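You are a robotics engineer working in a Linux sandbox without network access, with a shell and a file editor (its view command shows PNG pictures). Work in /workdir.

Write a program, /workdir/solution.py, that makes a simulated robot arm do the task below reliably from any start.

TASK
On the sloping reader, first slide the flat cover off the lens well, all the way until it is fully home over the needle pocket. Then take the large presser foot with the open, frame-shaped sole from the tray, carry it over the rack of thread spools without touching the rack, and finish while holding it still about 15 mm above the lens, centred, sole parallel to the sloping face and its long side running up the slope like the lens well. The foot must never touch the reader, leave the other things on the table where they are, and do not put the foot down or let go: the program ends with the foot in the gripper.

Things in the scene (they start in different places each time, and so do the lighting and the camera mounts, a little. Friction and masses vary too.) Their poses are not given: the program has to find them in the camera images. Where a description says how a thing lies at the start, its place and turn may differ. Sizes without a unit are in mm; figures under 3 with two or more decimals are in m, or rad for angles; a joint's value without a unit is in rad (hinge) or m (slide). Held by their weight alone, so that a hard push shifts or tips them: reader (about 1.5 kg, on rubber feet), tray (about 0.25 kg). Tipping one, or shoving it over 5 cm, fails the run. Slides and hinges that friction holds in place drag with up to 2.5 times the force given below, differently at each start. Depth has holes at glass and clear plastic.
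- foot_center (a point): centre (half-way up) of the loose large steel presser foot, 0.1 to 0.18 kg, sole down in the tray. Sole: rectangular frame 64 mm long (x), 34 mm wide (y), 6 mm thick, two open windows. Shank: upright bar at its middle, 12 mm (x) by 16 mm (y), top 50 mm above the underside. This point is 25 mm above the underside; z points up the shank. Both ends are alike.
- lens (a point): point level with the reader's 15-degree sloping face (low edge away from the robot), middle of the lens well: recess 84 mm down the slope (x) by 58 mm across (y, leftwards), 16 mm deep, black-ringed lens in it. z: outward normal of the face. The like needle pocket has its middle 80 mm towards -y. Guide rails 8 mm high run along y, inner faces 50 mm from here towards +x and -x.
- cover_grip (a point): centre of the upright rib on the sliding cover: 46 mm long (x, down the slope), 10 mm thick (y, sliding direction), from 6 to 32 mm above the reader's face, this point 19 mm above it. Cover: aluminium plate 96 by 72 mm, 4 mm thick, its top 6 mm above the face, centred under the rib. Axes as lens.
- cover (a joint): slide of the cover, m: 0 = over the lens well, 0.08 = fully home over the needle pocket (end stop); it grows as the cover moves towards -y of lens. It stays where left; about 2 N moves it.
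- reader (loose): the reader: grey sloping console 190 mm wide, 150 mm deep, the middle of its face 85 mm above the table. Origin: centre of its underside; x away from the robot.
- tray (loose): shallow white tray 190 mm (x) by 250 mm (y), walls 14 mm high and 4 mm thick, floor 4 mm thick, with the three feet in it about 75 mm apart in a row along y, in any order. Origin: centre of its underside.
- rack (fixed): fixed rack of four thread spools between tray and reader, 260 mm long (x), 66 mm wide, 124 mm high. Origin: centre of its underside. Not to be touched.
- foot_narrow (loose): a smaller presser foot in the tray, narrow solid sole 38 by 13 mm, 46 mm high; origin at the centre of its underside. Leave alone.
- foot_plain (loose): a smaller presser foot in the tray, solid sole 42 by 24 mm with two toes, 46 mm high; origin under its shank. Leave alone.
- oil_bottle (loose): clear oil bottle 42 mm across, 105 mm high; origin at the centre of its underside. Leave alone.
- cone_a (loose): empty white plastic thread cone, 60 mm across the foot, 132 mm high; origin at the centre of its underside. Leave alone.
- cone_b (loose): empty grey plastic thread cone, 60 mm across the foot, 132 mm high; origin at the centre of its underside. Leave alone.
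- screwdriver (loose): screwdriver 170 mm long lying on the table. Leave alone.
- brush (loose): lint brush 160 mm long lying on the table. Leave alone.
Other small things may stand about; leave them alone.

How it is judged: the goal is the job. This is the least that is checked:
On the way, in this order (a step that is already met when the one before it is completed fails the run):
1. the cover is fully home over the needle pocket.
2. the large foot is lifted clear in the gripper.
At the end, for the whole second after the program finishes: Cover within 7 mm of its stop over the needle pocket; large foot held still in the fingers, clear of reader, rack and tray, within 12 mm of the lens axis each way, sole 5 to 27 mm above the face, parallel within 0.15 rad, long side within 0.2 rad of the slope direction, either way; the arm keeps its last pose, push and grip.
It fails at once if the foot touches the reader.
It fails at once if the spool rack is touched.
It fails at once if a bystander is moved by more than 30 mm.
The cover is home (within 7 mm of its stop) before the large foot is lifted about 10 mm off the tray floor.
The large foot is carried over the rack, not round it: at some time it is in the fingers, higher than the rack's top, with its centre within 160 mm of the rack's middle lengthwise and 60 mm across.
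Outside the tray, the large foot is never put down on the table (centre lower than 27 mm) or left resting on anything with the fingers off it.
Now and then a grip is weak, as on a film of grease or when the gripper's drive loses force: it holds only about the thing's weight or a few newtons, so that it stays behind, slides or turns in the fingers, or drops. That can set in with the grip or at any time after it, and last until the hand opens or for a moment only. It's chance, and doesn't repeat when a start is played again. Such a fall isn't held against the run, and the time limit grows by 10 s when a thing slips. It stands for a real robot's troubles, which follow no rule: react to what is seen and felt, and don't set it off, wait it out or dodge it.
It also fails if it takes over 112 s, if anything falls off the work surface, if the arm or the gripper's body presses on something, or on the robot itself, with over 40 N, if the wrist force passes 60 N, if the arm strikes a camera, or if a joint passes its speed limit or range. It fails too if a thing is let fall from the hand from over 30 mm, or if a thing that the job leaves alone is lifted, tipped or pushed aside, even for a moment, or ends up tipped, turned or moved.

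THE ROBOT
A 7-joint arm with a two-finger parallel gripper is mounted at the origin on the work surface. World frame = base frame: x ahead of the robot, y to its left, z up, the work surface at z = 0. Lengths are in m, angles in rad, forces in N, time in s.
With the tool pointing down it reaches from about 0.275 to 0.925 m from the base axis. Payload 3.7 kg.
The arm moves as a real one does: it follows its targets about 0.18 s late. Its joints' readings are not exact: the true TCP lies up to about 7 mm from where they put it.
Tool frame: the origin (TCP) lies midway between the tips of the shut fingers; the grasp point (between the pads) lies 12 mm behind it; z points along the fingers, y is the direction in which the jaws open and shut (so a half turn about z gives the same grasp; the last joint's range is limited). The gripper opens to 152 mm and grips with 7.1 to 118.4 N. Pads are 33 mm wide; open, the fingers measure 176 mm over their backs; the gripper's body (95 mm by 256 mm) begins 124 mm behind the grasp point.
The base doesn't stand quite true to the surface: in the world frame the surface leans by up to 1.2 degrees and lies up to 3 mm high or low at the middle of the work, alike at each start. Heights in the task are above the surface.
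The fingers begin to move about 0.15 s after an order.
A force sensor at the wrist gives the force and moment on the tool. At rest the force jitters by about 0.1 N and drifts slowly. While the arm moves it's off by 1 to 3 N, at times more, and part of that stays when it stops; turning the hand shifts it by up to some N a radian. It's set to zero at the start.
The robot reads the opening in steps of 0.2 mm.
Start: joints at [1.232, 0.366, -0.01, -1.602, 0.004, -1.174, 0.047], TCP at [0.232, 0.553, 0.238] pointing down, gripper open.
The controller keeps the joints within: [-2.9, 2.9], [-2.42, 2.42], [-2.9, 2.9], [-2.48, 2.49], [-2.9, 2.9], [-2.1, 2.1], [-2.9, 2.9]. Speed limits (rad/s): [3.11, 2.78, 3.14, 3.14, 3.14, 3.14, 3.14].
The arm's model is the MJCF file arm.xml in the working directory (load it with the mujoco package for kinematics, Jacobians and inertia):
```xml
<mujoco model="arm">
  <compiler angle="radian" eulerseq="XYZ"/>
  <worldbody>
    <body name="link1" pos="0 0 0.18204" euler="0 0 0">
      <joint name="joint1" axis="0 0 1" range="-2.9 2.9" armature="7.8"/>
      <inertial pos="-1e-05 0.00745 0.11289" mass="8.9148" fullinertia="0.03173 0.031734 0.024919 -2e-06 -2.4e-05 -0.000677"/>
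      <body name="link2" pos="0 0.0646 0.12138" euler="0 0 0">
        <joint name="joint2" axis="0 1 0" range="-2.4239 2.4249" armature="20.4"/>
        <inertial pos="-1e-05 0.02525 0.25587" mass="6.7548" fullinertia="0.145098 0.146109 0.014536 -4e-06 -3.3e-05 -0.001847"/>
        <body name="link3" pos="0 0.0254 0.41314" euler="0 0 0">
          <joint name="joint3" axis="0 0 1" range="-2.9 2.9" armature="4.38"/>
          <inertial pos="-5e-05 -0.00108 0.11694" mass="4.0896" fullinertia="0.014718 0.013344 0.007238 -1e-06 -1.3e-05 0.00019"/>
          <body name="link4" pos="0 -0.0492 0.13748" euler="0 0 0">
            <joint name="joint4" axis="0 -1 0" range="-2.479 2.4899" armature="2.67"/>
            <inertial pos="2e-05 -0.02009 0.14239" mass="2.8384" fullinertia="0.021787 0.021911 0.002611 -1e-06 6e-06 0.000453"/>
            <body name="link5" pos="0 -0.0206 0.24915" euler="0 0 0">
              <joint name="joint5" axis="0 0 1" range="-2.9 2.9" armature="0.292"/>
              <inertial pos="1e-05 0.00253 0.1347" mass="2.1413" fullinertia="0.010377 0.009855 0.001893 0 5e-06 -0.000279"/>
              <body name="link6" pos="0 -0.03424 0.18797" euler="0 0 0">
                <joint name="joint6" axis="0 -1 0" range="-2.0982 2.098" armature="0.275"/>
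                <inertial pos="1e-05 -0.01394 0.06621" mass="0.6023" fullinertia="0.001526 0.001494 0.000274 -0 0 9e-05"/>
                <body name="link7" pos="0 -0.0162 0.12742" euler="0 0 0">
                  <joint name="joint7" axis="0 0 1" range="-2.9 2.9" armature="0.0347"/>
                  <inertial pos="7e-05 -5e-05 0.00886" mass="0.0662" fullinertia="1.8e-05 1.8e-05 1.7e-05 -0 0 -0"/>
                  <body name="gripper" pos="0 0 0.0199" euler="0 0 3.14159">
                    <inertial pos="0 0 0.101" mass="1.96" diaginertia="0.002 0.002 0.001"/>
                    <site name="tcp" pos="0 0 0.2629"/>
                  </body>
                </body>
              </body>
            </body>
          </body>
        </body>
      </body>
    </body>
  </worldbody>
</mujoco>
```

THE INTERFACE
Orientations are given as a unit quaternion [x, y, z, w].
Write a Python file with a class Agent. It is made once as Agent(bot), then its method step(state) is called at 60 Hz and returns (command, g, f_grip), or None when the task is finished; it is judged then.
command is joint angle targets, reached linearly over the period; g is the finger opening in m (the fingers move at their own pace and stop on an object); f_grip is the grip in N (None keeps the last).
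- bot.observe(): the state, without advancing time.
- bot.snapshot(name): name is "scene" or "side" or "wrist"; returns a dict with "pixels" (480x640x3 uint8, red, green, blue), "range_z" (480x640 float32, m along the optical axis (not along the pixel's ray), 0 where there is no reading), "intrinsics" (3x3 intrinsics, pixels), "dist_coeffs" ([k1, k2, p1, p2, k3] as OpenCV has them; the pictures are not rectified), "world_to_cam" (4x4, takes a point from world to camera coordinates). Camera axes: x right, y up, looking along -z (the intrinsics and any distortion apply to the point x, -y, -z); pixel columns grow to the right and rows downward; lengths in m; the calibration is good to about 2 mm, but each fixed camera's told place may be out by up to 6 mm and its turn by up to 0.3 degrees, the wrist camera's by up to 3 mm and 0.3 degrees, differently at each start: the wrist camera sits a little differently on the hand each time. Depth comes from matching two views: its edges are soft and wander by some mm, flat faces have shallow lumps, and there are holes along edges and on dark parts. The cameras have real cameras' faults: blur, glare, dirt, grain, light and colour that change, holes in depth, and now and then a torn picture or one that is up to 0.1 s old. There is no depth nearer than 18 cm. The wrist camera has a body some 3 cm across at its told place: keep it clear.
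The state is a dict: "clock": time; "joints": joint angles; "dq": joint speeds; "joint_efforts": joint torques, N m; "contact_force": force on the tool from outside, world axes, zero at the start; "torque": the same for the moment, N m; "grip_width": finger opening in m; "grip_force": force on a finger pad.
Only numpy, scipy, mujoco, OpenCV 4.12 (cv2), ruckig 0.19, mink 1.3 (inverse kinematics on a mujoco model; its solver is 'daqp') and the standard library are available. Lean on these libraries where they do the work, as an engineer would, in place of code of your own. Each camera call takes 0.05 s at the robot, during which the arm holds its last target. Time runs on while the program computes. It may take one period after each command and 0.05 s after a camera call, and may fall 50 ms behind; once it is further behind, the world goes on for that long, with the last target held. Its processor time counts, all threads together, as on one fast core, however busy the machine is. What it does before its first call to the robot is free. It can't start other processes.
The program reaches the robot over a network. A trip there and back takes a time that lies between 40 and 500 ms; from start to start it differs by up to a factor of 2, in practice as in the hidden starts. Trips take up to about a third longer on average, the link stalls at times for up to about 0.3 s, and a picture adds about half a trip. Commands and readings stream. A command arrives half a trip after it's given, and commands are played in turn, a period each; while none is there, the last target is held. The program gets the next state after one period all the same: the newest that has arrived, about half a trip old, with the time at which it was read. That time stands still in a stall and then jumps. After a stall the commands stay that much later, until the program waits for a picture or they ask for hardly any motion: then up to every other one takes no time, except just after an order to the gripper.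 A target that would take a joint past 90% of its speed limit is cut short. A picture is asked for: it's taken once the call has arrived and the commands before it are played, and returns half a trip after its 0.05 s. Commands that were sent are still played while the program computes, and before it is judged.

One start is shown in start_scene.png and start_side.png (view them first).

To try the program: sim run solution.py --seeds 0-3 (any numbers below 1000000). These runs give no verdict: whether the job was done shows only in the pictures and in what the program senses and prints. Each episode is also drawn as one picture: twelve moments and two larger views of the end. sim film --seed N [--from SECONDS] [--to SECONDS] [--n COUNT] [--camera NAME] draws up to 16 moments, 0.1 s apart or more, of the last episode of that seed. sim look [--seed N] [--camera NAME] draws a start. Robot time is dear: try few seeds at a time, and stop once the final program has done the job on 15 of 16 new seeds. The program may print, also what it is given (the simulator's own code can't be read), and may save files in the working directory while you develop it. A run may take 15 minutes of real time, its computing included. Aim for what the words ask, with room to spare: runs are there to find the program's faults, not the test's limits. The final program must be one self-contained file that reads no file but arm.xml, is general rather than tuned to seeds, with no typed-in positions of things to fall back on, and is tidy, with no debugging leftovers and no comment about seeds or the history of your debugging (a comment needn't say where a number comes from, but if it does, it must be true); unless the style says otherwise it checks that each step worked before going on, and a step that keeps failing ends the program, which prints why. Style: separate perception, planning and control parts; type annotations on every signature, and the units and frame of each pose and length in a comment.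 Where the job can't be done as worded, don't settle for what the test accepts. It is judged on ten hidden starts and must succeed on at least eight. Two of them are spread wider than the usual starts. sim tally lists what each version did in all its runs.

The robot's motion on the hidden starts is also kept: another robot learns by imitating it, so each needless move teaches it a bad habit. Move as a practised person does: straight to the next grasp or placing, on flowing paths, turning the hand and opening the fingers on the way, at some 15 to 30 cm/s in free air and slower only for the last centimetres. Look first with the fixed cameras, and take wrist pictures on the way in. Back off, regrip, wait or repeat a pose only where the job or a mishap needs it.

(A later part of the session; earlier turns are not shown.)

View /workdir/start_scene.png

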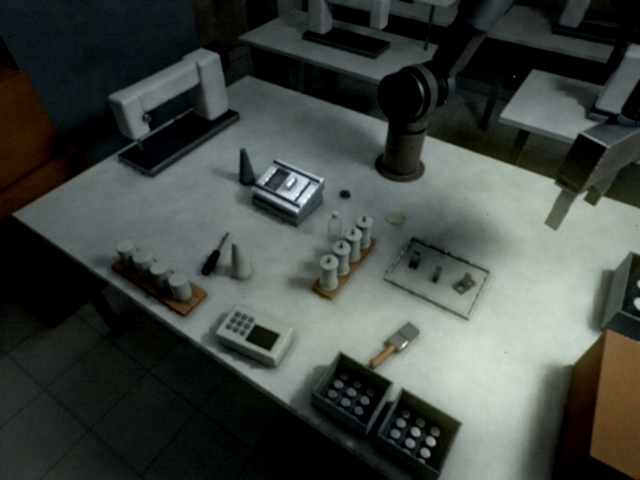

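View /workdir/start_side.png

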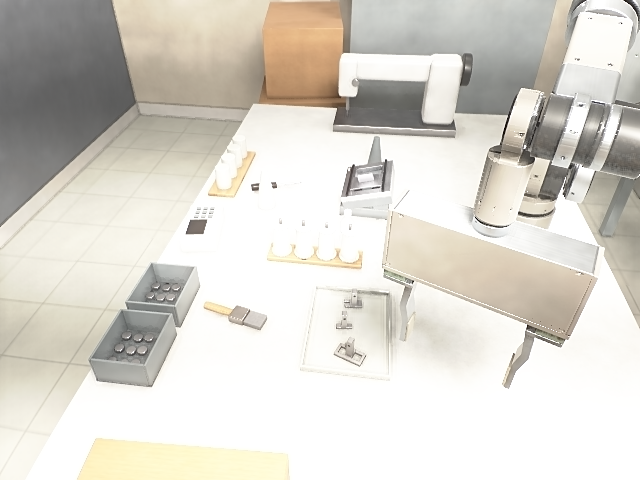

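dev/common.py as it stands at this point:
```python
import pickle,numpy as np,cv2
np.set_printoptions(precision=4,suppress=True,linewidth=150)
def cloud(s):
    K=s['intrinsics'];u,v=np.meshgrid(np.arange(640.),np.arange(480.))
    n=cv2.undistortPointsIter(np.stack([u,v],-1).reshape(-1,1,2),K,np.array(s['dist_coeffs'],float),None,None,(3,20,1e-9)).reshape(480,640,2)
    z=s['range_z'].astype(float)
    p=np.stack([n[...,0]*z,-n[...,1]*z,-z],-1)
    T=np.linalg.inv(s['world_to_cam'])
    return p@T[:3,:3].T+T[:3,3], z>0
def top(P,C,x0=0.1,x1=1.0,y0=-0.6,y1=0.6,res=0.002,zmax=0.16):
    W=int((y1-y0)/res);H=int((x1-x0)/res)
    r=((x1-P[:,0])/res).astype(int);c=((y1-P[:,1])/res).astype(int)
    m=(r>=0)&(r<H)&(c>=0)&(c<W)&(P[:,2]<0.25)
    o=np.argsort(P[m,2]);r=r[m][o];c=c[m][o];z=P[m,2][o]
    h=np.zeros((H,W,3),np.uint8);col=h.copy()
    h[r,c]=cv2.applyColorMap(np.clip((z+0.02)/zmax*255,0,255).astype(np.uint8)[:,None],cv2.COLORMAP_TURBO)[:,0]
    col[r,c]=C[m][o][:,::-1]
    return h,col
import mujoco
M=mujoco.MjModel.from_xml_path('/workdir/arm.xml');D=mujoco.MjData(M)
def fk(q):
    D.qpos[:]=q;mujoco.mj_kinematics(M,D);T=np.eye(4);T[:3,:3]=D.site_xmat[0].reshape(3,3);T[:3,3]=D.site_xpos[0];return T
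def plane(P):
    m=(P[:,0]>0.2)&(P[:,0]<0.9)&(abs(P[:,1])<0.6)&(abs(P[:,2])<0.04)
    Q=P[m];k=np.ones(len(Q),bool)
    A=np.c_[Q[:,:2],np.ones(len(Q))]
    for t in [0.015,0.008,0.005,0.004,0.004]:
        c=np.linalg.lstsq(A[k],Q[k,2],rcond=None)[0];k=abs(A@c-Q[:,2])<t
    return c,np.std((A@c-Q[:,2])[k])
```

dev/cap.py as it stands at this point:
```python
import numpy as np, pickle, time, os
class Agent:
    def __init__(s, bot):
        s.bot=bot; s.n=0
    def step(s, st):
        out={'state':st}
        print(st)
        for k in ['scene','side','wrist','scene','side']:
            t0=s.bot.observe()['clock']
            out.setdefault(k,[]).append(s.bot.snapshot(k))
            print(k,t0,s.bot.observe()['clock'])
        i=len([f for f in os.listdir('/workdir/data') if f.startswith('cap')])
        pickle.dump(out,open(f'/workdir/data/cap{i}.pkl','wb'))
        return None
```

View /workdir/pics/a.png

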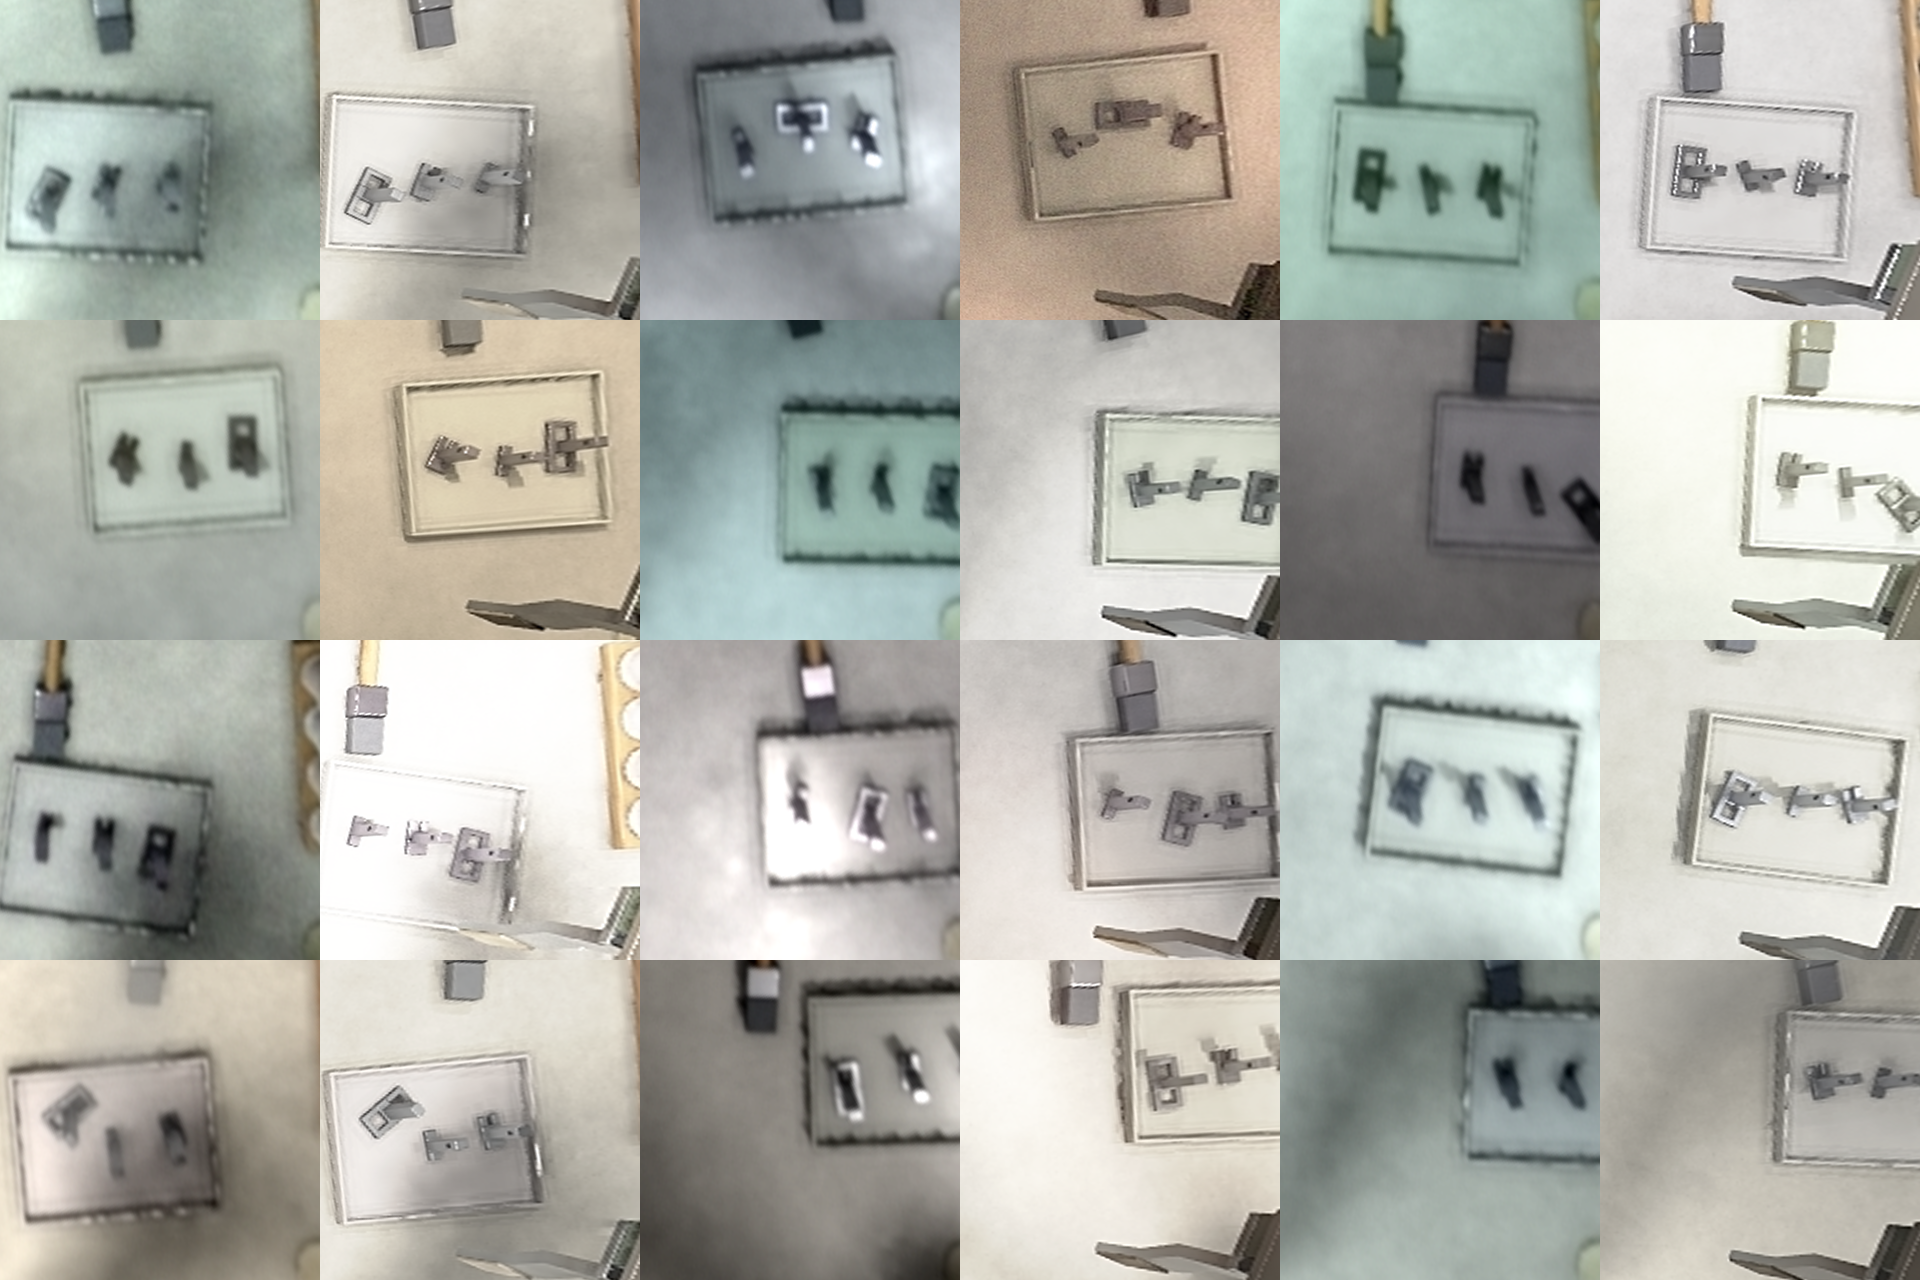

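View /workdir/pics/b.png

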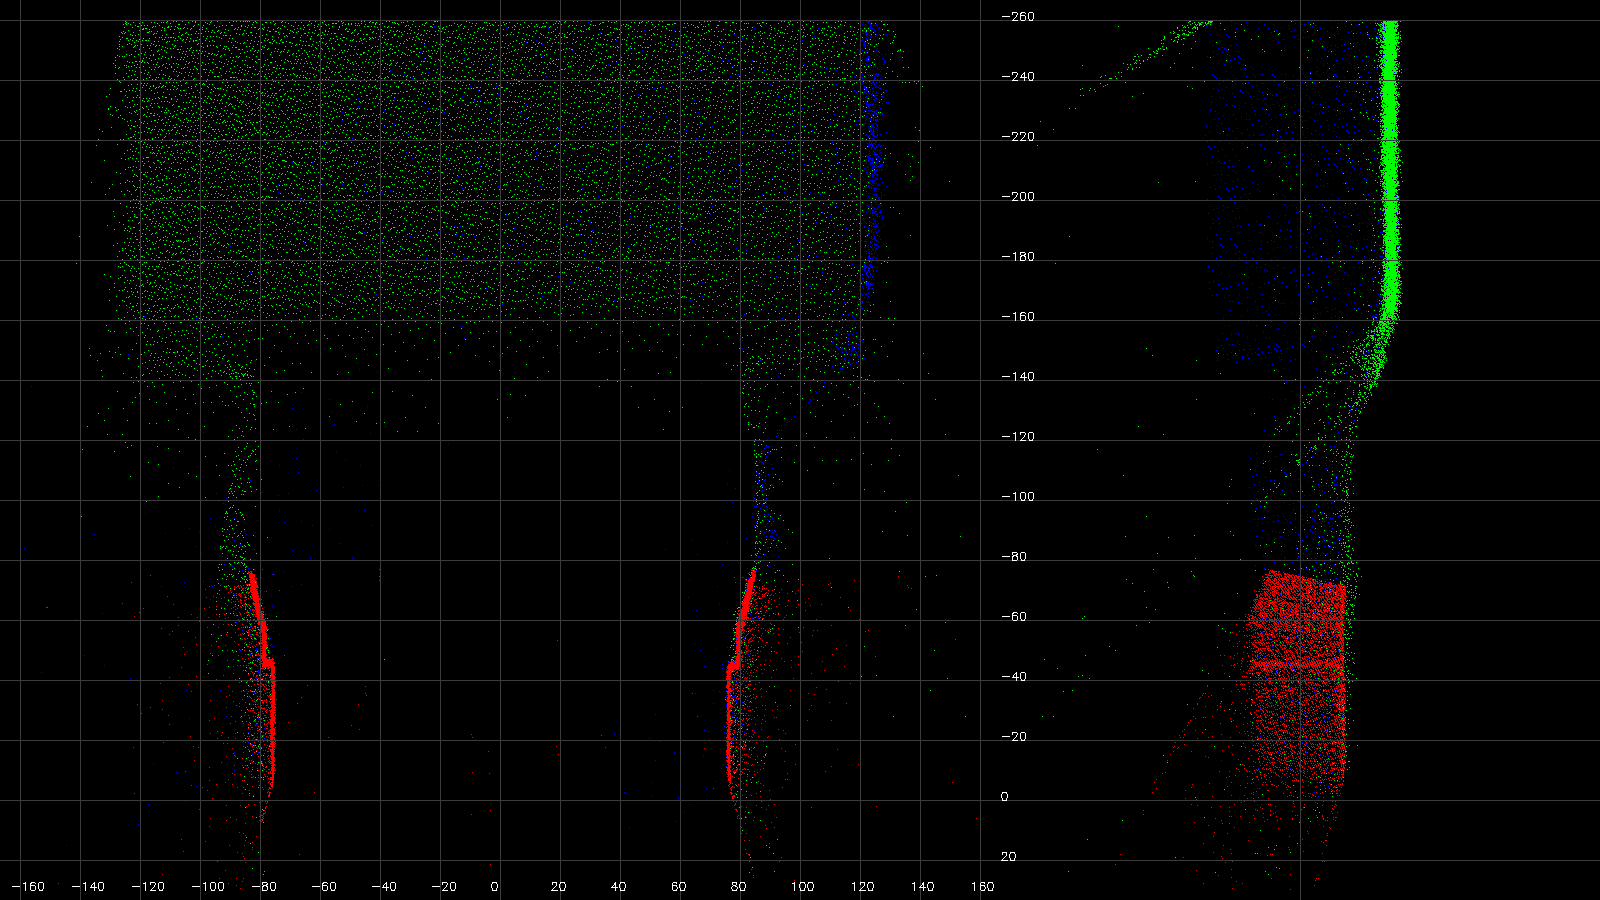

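```bash
cd /workdir; cat > dev/base.py <<'E'
from __future__ import annotations
from dataclasses import dataclass
from typing import Any, Callable, Generator, Iterator, Sequence
import cv2, mink, mujoco, numpy as np, ruckig
from scipy import ndimage
from scipy.interpolate import BSpline
from scipy.optimize import least_squares
from scipy.spatial.transform import Rotation, Slerp
Array=np.ndarray
cv2.setNumThreads(1)
DT=1/60
SLOPE=np.radians(15)

def pose(position=(0,0,0), rotvec=(0,0,0)):
    T=np.eye(4);T[:3,:3]=Rotation.from_rotvec(rotvec).as_matrix();T[:3,3]=position;return T
def apply(T,p): return p@T[:3,:3].T+T[:3,3]
inv=np.linalg.inv
DOWN=pose(rotvec=(np.pi,0,0))

class View:
    def __init__(s,shot):
        s.K=np.asarray(shot['intrinsics'],float);s.dist=np.asarray(shot['dist_coeffs'],float)
        s.to_cam=np.diag([1.,-1,-1,1])@shot['world_to_cam']
        s.depth=shot['range_z'];s.gray=cv2.cvtColor(shot['pixels'],cv2.COLOR_RGB2GRAY).astype(np.float32)
        v,u=np.nonzero(s.depth>0)
        rays=cv2.initInverseRectificationMap(s.K,s.dist,None,np.eye(3),(640,480),cv2.CV_32FC2)[0]
        z=s.depth[v,u,None]
        s.points=apply(inv(s.to_cam),np.hstack([rays[v,u]*z,z]))
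    def project(s,p):
        c=apply(s.to_cam,p);x,y=c[...,0]/c[...,2],c[...,1]/c[...,2]
        k1,k2,p1,p2,k3=s.dist;r=x*x+y*y;g=1+r*(k1+r*(k2+r*k3))
        return np.stack([s.K[0,0]*(x*g+2*p1*x*y+p2*(r+2*x*x))+s.K[0,2],s.K[1,1]*(y*g+p1*(r+2*y*y)+2*p2*x*y)+s.K[1,2]],-1)

def fit_table(points):
    p=points[::7];p=p[(np.hypot(p[:,0],p[:,1])<0.9)&(p[:,0]>0.1)&(abs(p[:,2])<0.04)]
    A=np.c_[p[:,:2],np.ones(len(p))];keep=np.ones(len(p),bool)
    for tol in (0.012,0.007,0.005,0.004,0.003):
        c=np.linalg.lstsq(A[keep],p[keep,2],rcond=None)[0];keep=abs(A@c-p[:,2])<tol
    return pose((0,0,c[2]),(c[1],-c[0],0))

CELL=0.005;ORIGIN=np.array([0.1,-0.8]);SHAPE=(170,320)
def height_map(p):
    ij=np.floor((p[:,:2]-ORIGIN)/CELL+.5).astype(int)
    ok=(ij>=0).all(1)&(ij<SHAPE).all(1)&(p[:,2]>-0.02)&(p[:,2]<0.2)
    h=np.full(SHAPE,-1,np.float32);np.maximum.at(h,tuple(ij[ok].T),p[ok,2].astype(np.float32))
    return np.where(h>-1,h,np.nan)
def match_shape(h,shape,yaws,allowed=None):
    seen=np.isfinite(h).astype(np.float32);h=np.nan_to_num(h)
    g=np.arange(-32,33)*CELL;X,Y=np.meshgrid(g,g,indexing='ij');best=(np.inf,)
    def corr(a,k): return cv2.filter2D(a,-1,k.astype(np.float32),borderType=cv2.BORDER_CONSTANT)
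    for yaw in yaws:
        c,s=np.cos(yaw),np.sin(yaw);t=shape(c*X+s*Y,-s*X+c*Y);w=np.isfinite(t);t=np.nan_to_num(t)
        cost=(corr(h*h-seen*0.035**2,w)-2*corr(h,t)+corr(seen,t*t))/w.sum()+0.035**2
        if allowed is not None: cost[~allowed]=np.inf
        i=np.unravel_index(cost.argmin(),cost.shape)
        if cost[i]<best[0]: best=(cost[i],ORIGIN+CELL*np.array(i),yaw)
    return pose((*best[1],0),(0,0,best[2])),np.sqrt(best[0])
def reader_shape(x,y):
    inside=(abs(x)<0.07)&(abs(y)<0.09);ring=((abs(x)>0.085)|(abs(y)>0.105))&(abs(x)<0.1)&(abs(y)<0.12)
    return np.where(inside,0.088-np.tan(SLOPE)*x,np.where(ring,0,np.nan))
def rack_shape(x,y):
    r=np.hypot((x%0.062)-0.031,y);spool=(r<0.018)&(abs(x)<0.124)
    ring=((abs(y)>0.04)|(abs(x)>0.135))&(abs(y)<0.055)&(abs(x)<0.15)
    return np.where(spool,0.11,np.where(ring,0,np.nan))

class Kin:
    def __init__(s):
        s.model=mujoco.MjModel.from_xml_path('arm.xml');s.cfg=mink.Configuration(s.model)
        s.task=mink.FrameTask('tcp','site',1.0,0.5,lm_damping=1e-3)
        s.post=mink.PostureTask(s.model,cost=np.array([0,0,2e-2,0,0,0,0])+1e-4,gain=0.02);s.post.set_target(np.zeros(7))
        s.lim=[mink.ConfigurationLimit(s.model,min_distance_from_limits=0.05)]
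    def fk(s,q):
        s.cfg.update(q);return s.cfg.get_transform_frame_to_world('tcp','site').as_matrix()
    def ik(s,T,q):
        s.cfg.update(q);s.task.set_target(mink.SE3.from_matrix(T))
        for _ in range(2):
            s.cfg.integrate_inplace(mink.solve_ik(s.cfg,[s.task,s.post],DT,'daqp',limits=s.lim),DT)
        return s.cfg.q.copy()

def plan(start,goal,via=(),speed=0.28,creep=0.0,slow=0.05):
    pts=np.array([start[:3,3],*via,goal[:3,3]]);k=min(3,len(pts)-1)
    curve=BSpline(np.r_[np.zeros(k),np.linspace(0,1,len(pts)-k+1),np.ones(k)],pts,k)
    u=np.linspace(0,1,400);arc=np.r_[0,np.cumsum(np.linalg.norm(np.diff(curve(u),axis=0),axis=1))]
    rot=Rotation.from_matrix([start[:3,:3],goal[:3,:3]]);L=arc[-1]
    secs=[(L-creep,speed,slow),(L,slow,0)] if creep else [(L,speed,0)]
    s=[];p=v=0
    for end,vmax,vend in secs:
        i=ruckig.InputParameter(1);i.current_position=[p];i.current_velocity=[v];i.target_position=[end];i.target_velocity=[vend]
        i.max_velocity=[vmax];i.max_acceleration=[0.7];i.max_jerk=[4.0];tr=ruckig.Trajectory(1);ruckig.Ruckig(1).calculate(i,tr)
        n=int(np.ceil(tr.duration/DT));s+=[tr.at_time(t)[0][0] for t in np.linspace(0,tr.duration,n+1)[1:]];p,v=end,vend
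    s=np.array(s);out=np.tile(np.eye(4),(len(s),1,1));out[:,:3,3]=curve(np.interp(s,arc,u))
    f=np.clip(s/(L-creep),0,1);out[:,:3,:3]=Slerp([0,1],rot)(np.clip(f*f*(3-2*f),0,1)).as_matrix()
    return out

def survey(views):
    tables=[fit_table(v.points) for v in views]
    maps=[height_map(apply(inv(t),v.points)) for t,v in zip(tables,views)]
    h=np.fmax(*maps)
    reader,e1=match_shape(h,reader_shape,np.arange(-0.8,0.81,0.08))
    rack,e2=match_shape(h,rack_shape,np.arange(-0.6,0.61,0.1))
    f=np.nan_to_num(h)
    r=np.hypot(*np.mgrid[-9:10,-9:10])*CELL
    top=cv2.dilate(f,(r<0.022).astype(np.uint8));ring=cv2.dilate(f,((r>0.026)&(r<0.04)).astype(np.uint8))
    pk=np.argwhere((f==top)&(f>0.022)&(f<0.06)&(ring<0.022)&(f-ring>0.008))
    return tables,h,reader,e1,rack,e2,ORIGIN+CELL*pk
E
cat > dev/v.py <<'E'
from common import *
from base import *
import time
ims=[]
for i in range(12):
    d=pickle.load(open(f'data/cap{i}.pkl','rb'));t=time.time()
    vs=[View(d[k][0]) for k in ('scene','side')];t1=time.time()
    tables,h,reader,e1,rack,e2,pk=survey(vs)
    print(i,'%.2f %.2f'%(t1-t,time.time()-t1),reader[:2,3],'%.2f %.3f'%(np.arctan2(reader[1,0],reader[0,0]),e1),rack[:2,3],'%.2f %.3f'%(np.arctan2(rack[1,0],rack[0,0]),e2),pk.tolist().__len__())
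    im=cv2.applyColorMap(np.clip((np.nan_to_num(h)+0.01)/0.15*255,0,255).astype(np.uint8),cv2.COLORMAP_TURBO);im[np.isnan(h)]=0
    im=cv2.resize(im,None,fx=2,fy=2,interpolation=0)
    px=lambda p:((p[...,:2]-ORIGIN)/CELL*2+1)[...,::-1].astype(np.int32)
    for T,a,b in((reader,.075,.095),(rack,.13,.033)):
        cv2.polylines(im,[px(apply(T,np.array([[a,b,0],[a,-b,0],[-a,-b,0],[-a,b,0]]))).copy()],True,(255,255,255))
    for p in pk: cv2.circle(im,tuple(px(p).tolist()),10,(255,255,255))
    ims.append(im[::-1,::-1])
cv2.imwrite('pics/a.png',np.vstack([np.hstack(ims[i:i+3]) for i in range(0,12,3)]))
P,m=cloud(d['side'][0]);print(abs(P[m]-vs[1].points).max(), np.percentile(abs(P[m]-vs[1].points),99))
E
python dev/v.py
```

View /workdir/pics/a.png

```text
0 0.16 0.51 [ 0.44  -0.195] 0.16 0.018 [0.545 0.075] 0.10 0.020 3
1 0.14 0.54 [ 0.505 -0.235] -0.16 0.018 [0.64  0.015] 0.10 0.018 5
2 0.12 0.52 [ 0.41 -0.24] -0.24 0.020 [0.535 0.09 ] 0.10 0.019 1
3 0.13 0.52 [ 0.48  -0.305] -0.00 0.019 [0.59 0.01] -0.00 0.018 6
4 0.12 0.47 [ 0.43 -0.38] -0.24 0.021 [ 0.535 -0.07 ] -0.00 0.021 4
5 0.12 0.56 [ 0.435 -0.34 ] 0.08 0.022 [ 0.575 -0.06 ] -0.00 0.020 2
6 0.13 0.45 [ 0.44 -0.14] -0.16 0.022 [0.52 0.11] 0.10 0.019 3
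7 0.14 0.61 [ 0.45  -0.345] -0.16 0.019 [ 0.535 -0.03 ] -0.00 0.021 7
8 0.14 0.59 [ 0.465 -0.245] 0.08 0.019 [0.56 0.  ] -0.00 0.021 5
9 0.15 0.61 [ 0.45  -0.235] -0.00 0.019 [0.55  0.075] 0.10 0.018 7
10 0.14 0.59 [ 0.53  -0.395] -0.00 0.018 [ 0.635 -0.05 ] -0.00 0.018 10
11 0.13 0.57 [ 0.47  -0.365] -0.00 0.020 [ 0.58 -0.09] 0.10 0.021 6
3.1505692065225688e-06 1.5427158508440868e-07
```

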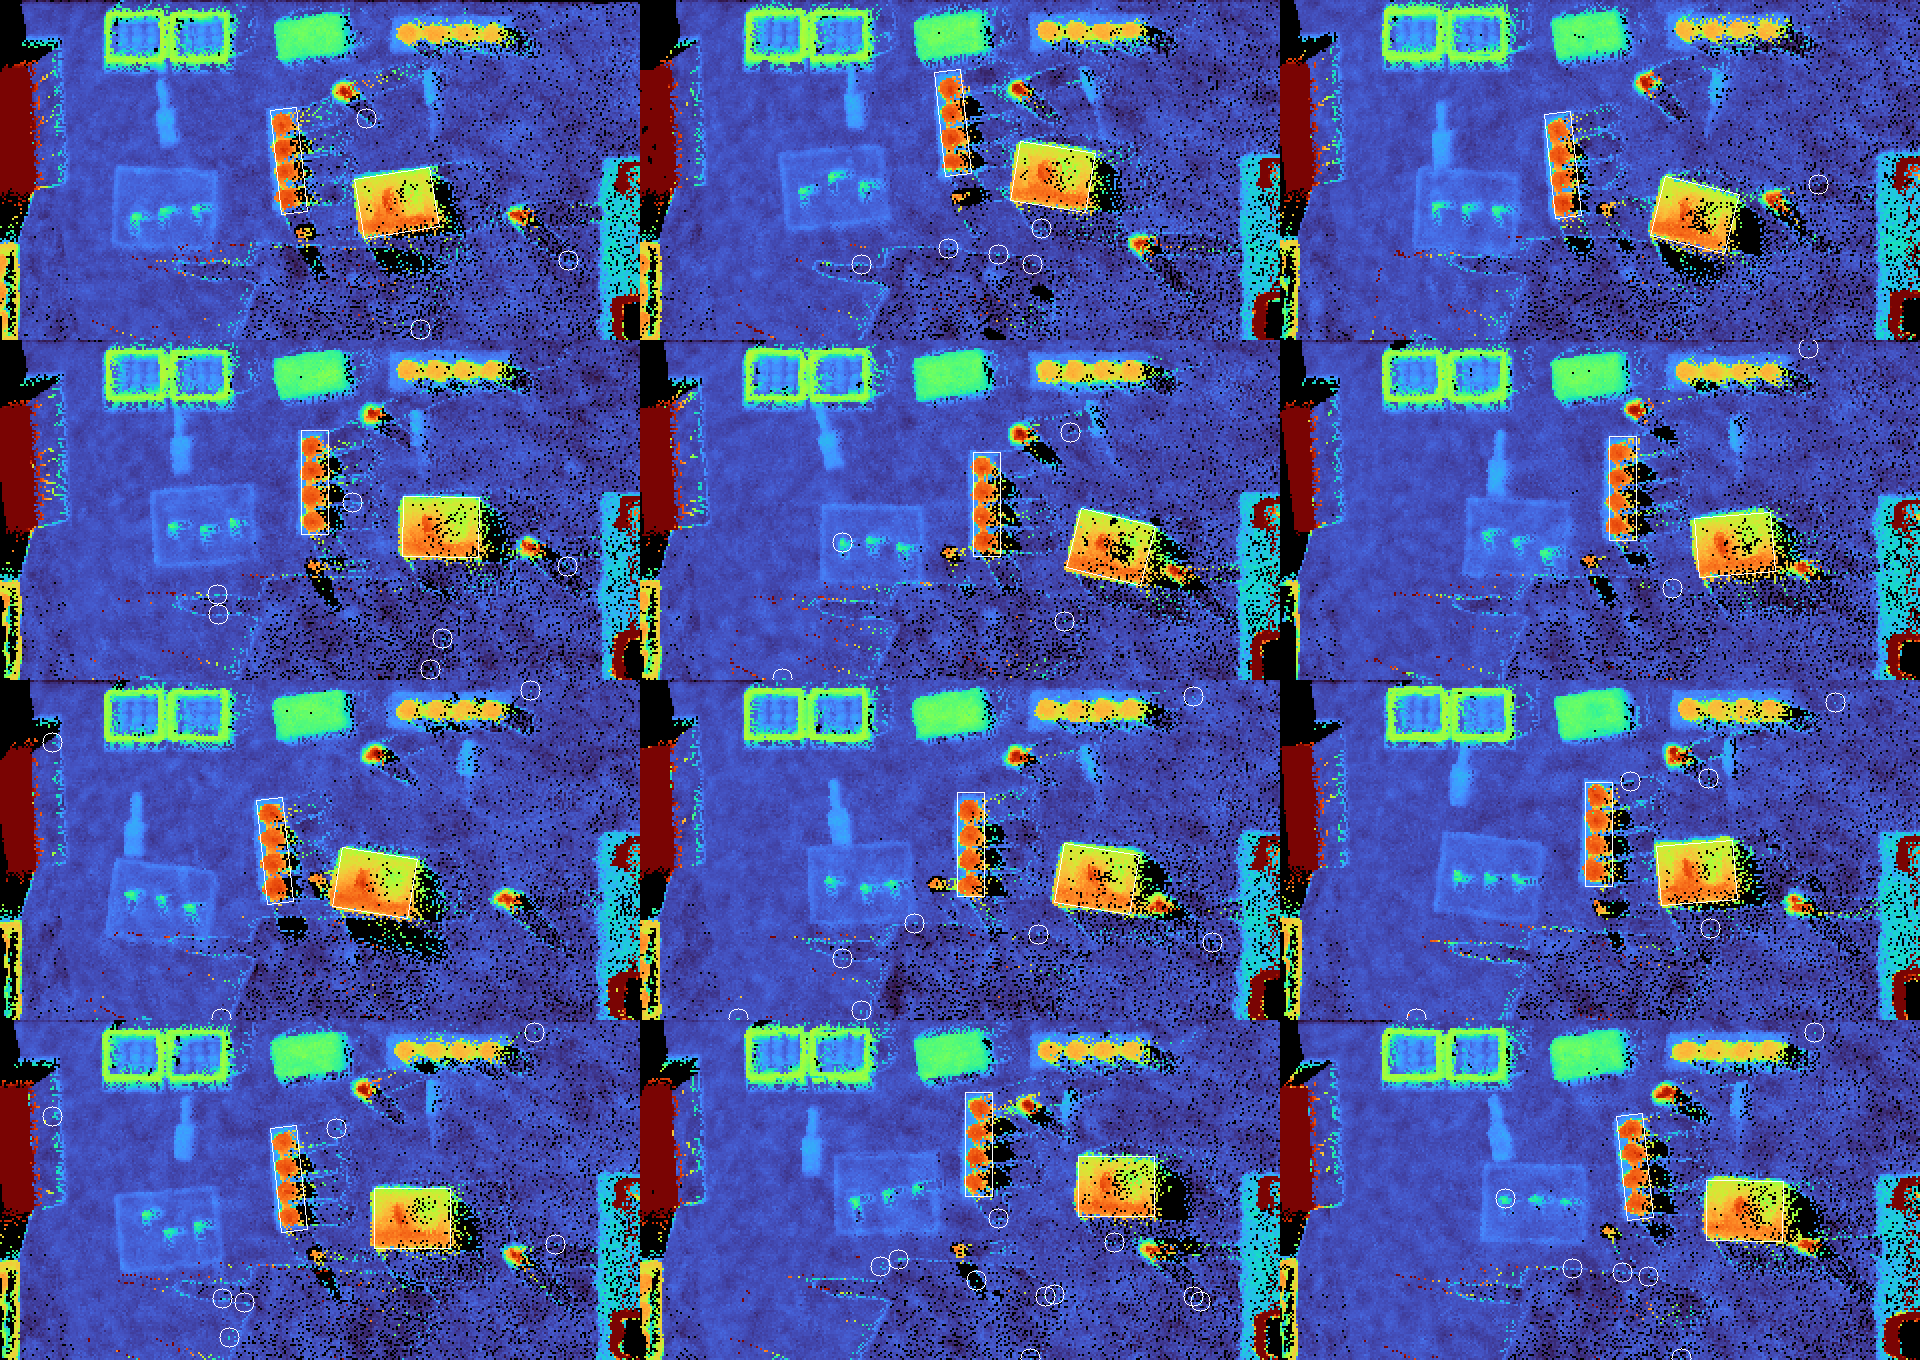

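```bash
cd /workdir; python - <<'E'
s=open('dev/base.py').read()
s=s.replace("def match_shape(h,shape,yaws,allowed=None):","def match_shape(h,shape,yaws,miss=0.035,allowed=None):").replace("0.035**2","miss**2")
s=s[:s.index("    f=np.nan_to_num(h)\n    r=np")]+'''    tray,e3=match_shape(np.minimum(h,0.014),tray_shape,np.arange(-0.5,0.51,0.1),0.006)
    return tables,h,reader,e1,rack,e2,tray,e3
def tray_shape(x,y):
    d=np.maximum(abs(x)-0.093,abs(y)-0.123)
    return np.where(d<0.03,0.005*(d<0)+0.005*np.exp(-(d/0.006)**2),np.nan)
'''
open('dev/base.py','w').write(s)
s=open('dev/v.py').read()
s=s.replace("e2,pk=","e2,tray,e3=").replace("pk.tolist().__len__()","tray[:2,3],e3").replace("(rack,.13,.033))","(rack,.13,.033),(tray,.095,.125))").replace("    for p in pk","    #")
open('dev/v.py','w').write(s)
E
python dev/v.py
cat > dev/cap2.py <<'E'
import sys,os,pickle;sys.path.insert(0,'/workdir/dev')
from base import *
class Agent:
    def __init__(s,bot):
        s.bot=bot;s.kin=Kin();s.gen=s.run();s.log=[];s.shots=[]
    def step(s,st):
        s.st=st;c=next(s.gen,None)
        s.log.append((st,c))
        if c is None:
            i=len([f for f in os.listdir('/workdir/data') if f.startswith('w')])
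            pickle.dump((s.log,s.shots,s.info),open(f'/workdir/data/w{i}.pkl','wb'))
        return c
    def snap(s,k):
        x=s.bot.snapshot(k);s.shots.append((k,x,s.bot.observe()));return x
    def go(s,goal,**k):
        for T in plan(s.T,goal,**k):
            s.q=s.kin.ik(T,s.q);yield s.q,s.g,20.
        s.T=goal
    def wait(s,t):
        for _ in range(int(t*60)): yield s.q,s.g,20.
    def run(s):
        s.q=s.st['joints'].copy();s.T=s.kin.fk(s.q);s.g=0.045
        tables,h,reader,e1,rack,e2,tray,e3=survey([View(s.snap(k)) for k in('scene','side')])
        tb=(tables[0]+tables[1])/2;tb=pose(tb[:3,3],Rotation.from_matrix(tb[:3,:3]).as_rotvec())
        face=tb@reader@pose((0,0,.085),(0,SLOPE,0));tray=tb@tray;s.info=(face,tray)
        yield from s.go(tray@pose((-.02,0,.11))@DOWN)
        yield from s.wait(.3);s.snap('wrist')
        g=face@pose((0,.04,.08))@DOWN
        yield from s.go(g,via=[np.r_[s.T[:2,3],.22],np.r_[g[:2,3],.22]])
        yield from s.wait(.3);s.snap('wrist');s.snap('wrist')
E
sim run dev/cap2.py --seeds 0-1
```

View /workdir/pics/a.png

```text
0 0.14 0.55 [ 0.44  -0.195] 0.16 0.018 [0.545 0.075] 0.10 0.020 [0.24  0.585] 0.0037997879265727935
1 0.12 0.54 [ 0.505 -0.235] -0.16 0.018 [0.64  0.015] 0.10 0.018 [0.265 0.555] 0.003285293810833909
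2 0.11 0.53 [ 0.41 -0.24] -0.24 0.020 [0.535 0.09 ] 0.10 0.019 [0.23  0.535] 0.003738080908072177
3 0.12 0.54 [ 0.48  -0.305] -0.00 0.019 [0.59 0.01] -0.00 0.018 [0.345 0.555] 0.003257846901574284
4 0.11 0.51 [ 0.43 -0.38] -0.24 0.021 [ 0.535 -0.07 ] -0.00 0.021 [0.35  0.515] 0.003314370709550689
5 0.12 0.57 [ 0.435 -0.34 ] 0.08 0.022 [ 0.575 -0.06 ] -0.00 0.020 [0.63 0.48] 0.0030050265315174347
6 0.11 0.54 [ 0.44 -0.14] -0.16 0.022 [0.52 0.11] 0.10 0.019 [0.23 0.49] 0.003964026023867191
7 0.11 0.53 [ 0.45  -0.345] -0.16 0.019 [ 0.535 -0.03 ] -0.00 0.021 [0.26 0.48] 0.003313044683023342
8 0.12 0.53 [ 0.465 -0.245] 0.08 0.019 [0.56 0.  ] -0.00 0.021 [0.38 0.57] 0.0033470345926343162
9 0.11 0.54 [ 0.45  -0.235] -0.00 0.019 [0.55  0.075] 0.10 0.018 [0.245 0.51 ] 0.0037235160561674766
10 0.11 0.54 [ 0.53  -0.395] -0.00 0.018 [ 0.635 -0.05 ] -0.00 0.018 [0.27 0.52] 0.003130799271309673
11 0.11 0.57 [ 0.47  -0.365] -0.00 0.020 [ 0.58 -0.09] 0.10 0.021 [0.53  0.475] 0.003076708776443242
3.1505692065225688e-06 1.5427158508440868e-07
seed 0: ran (9.43 s, 0.56 s of it while the program computed)
  peaks (forces smoothed over 0.04 s; joint_speed as a share of its limit): {'wrist_N': 2.22, 'joint_speed': 0.89}
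seed 1: ran (11.29 s, 0.53 s of it while the program computed)
  peaks (forces smoothed over 0.04 s; joint_speed as a share of its limit): {'wrist_N': 2.14, 'joint_speed': 0.85}
seed 0 drawn, picture: /workdir/pics/film_14_0.png
seed 1 drawn, picture: /workdir/pics/film_14_1.png
2 run
```

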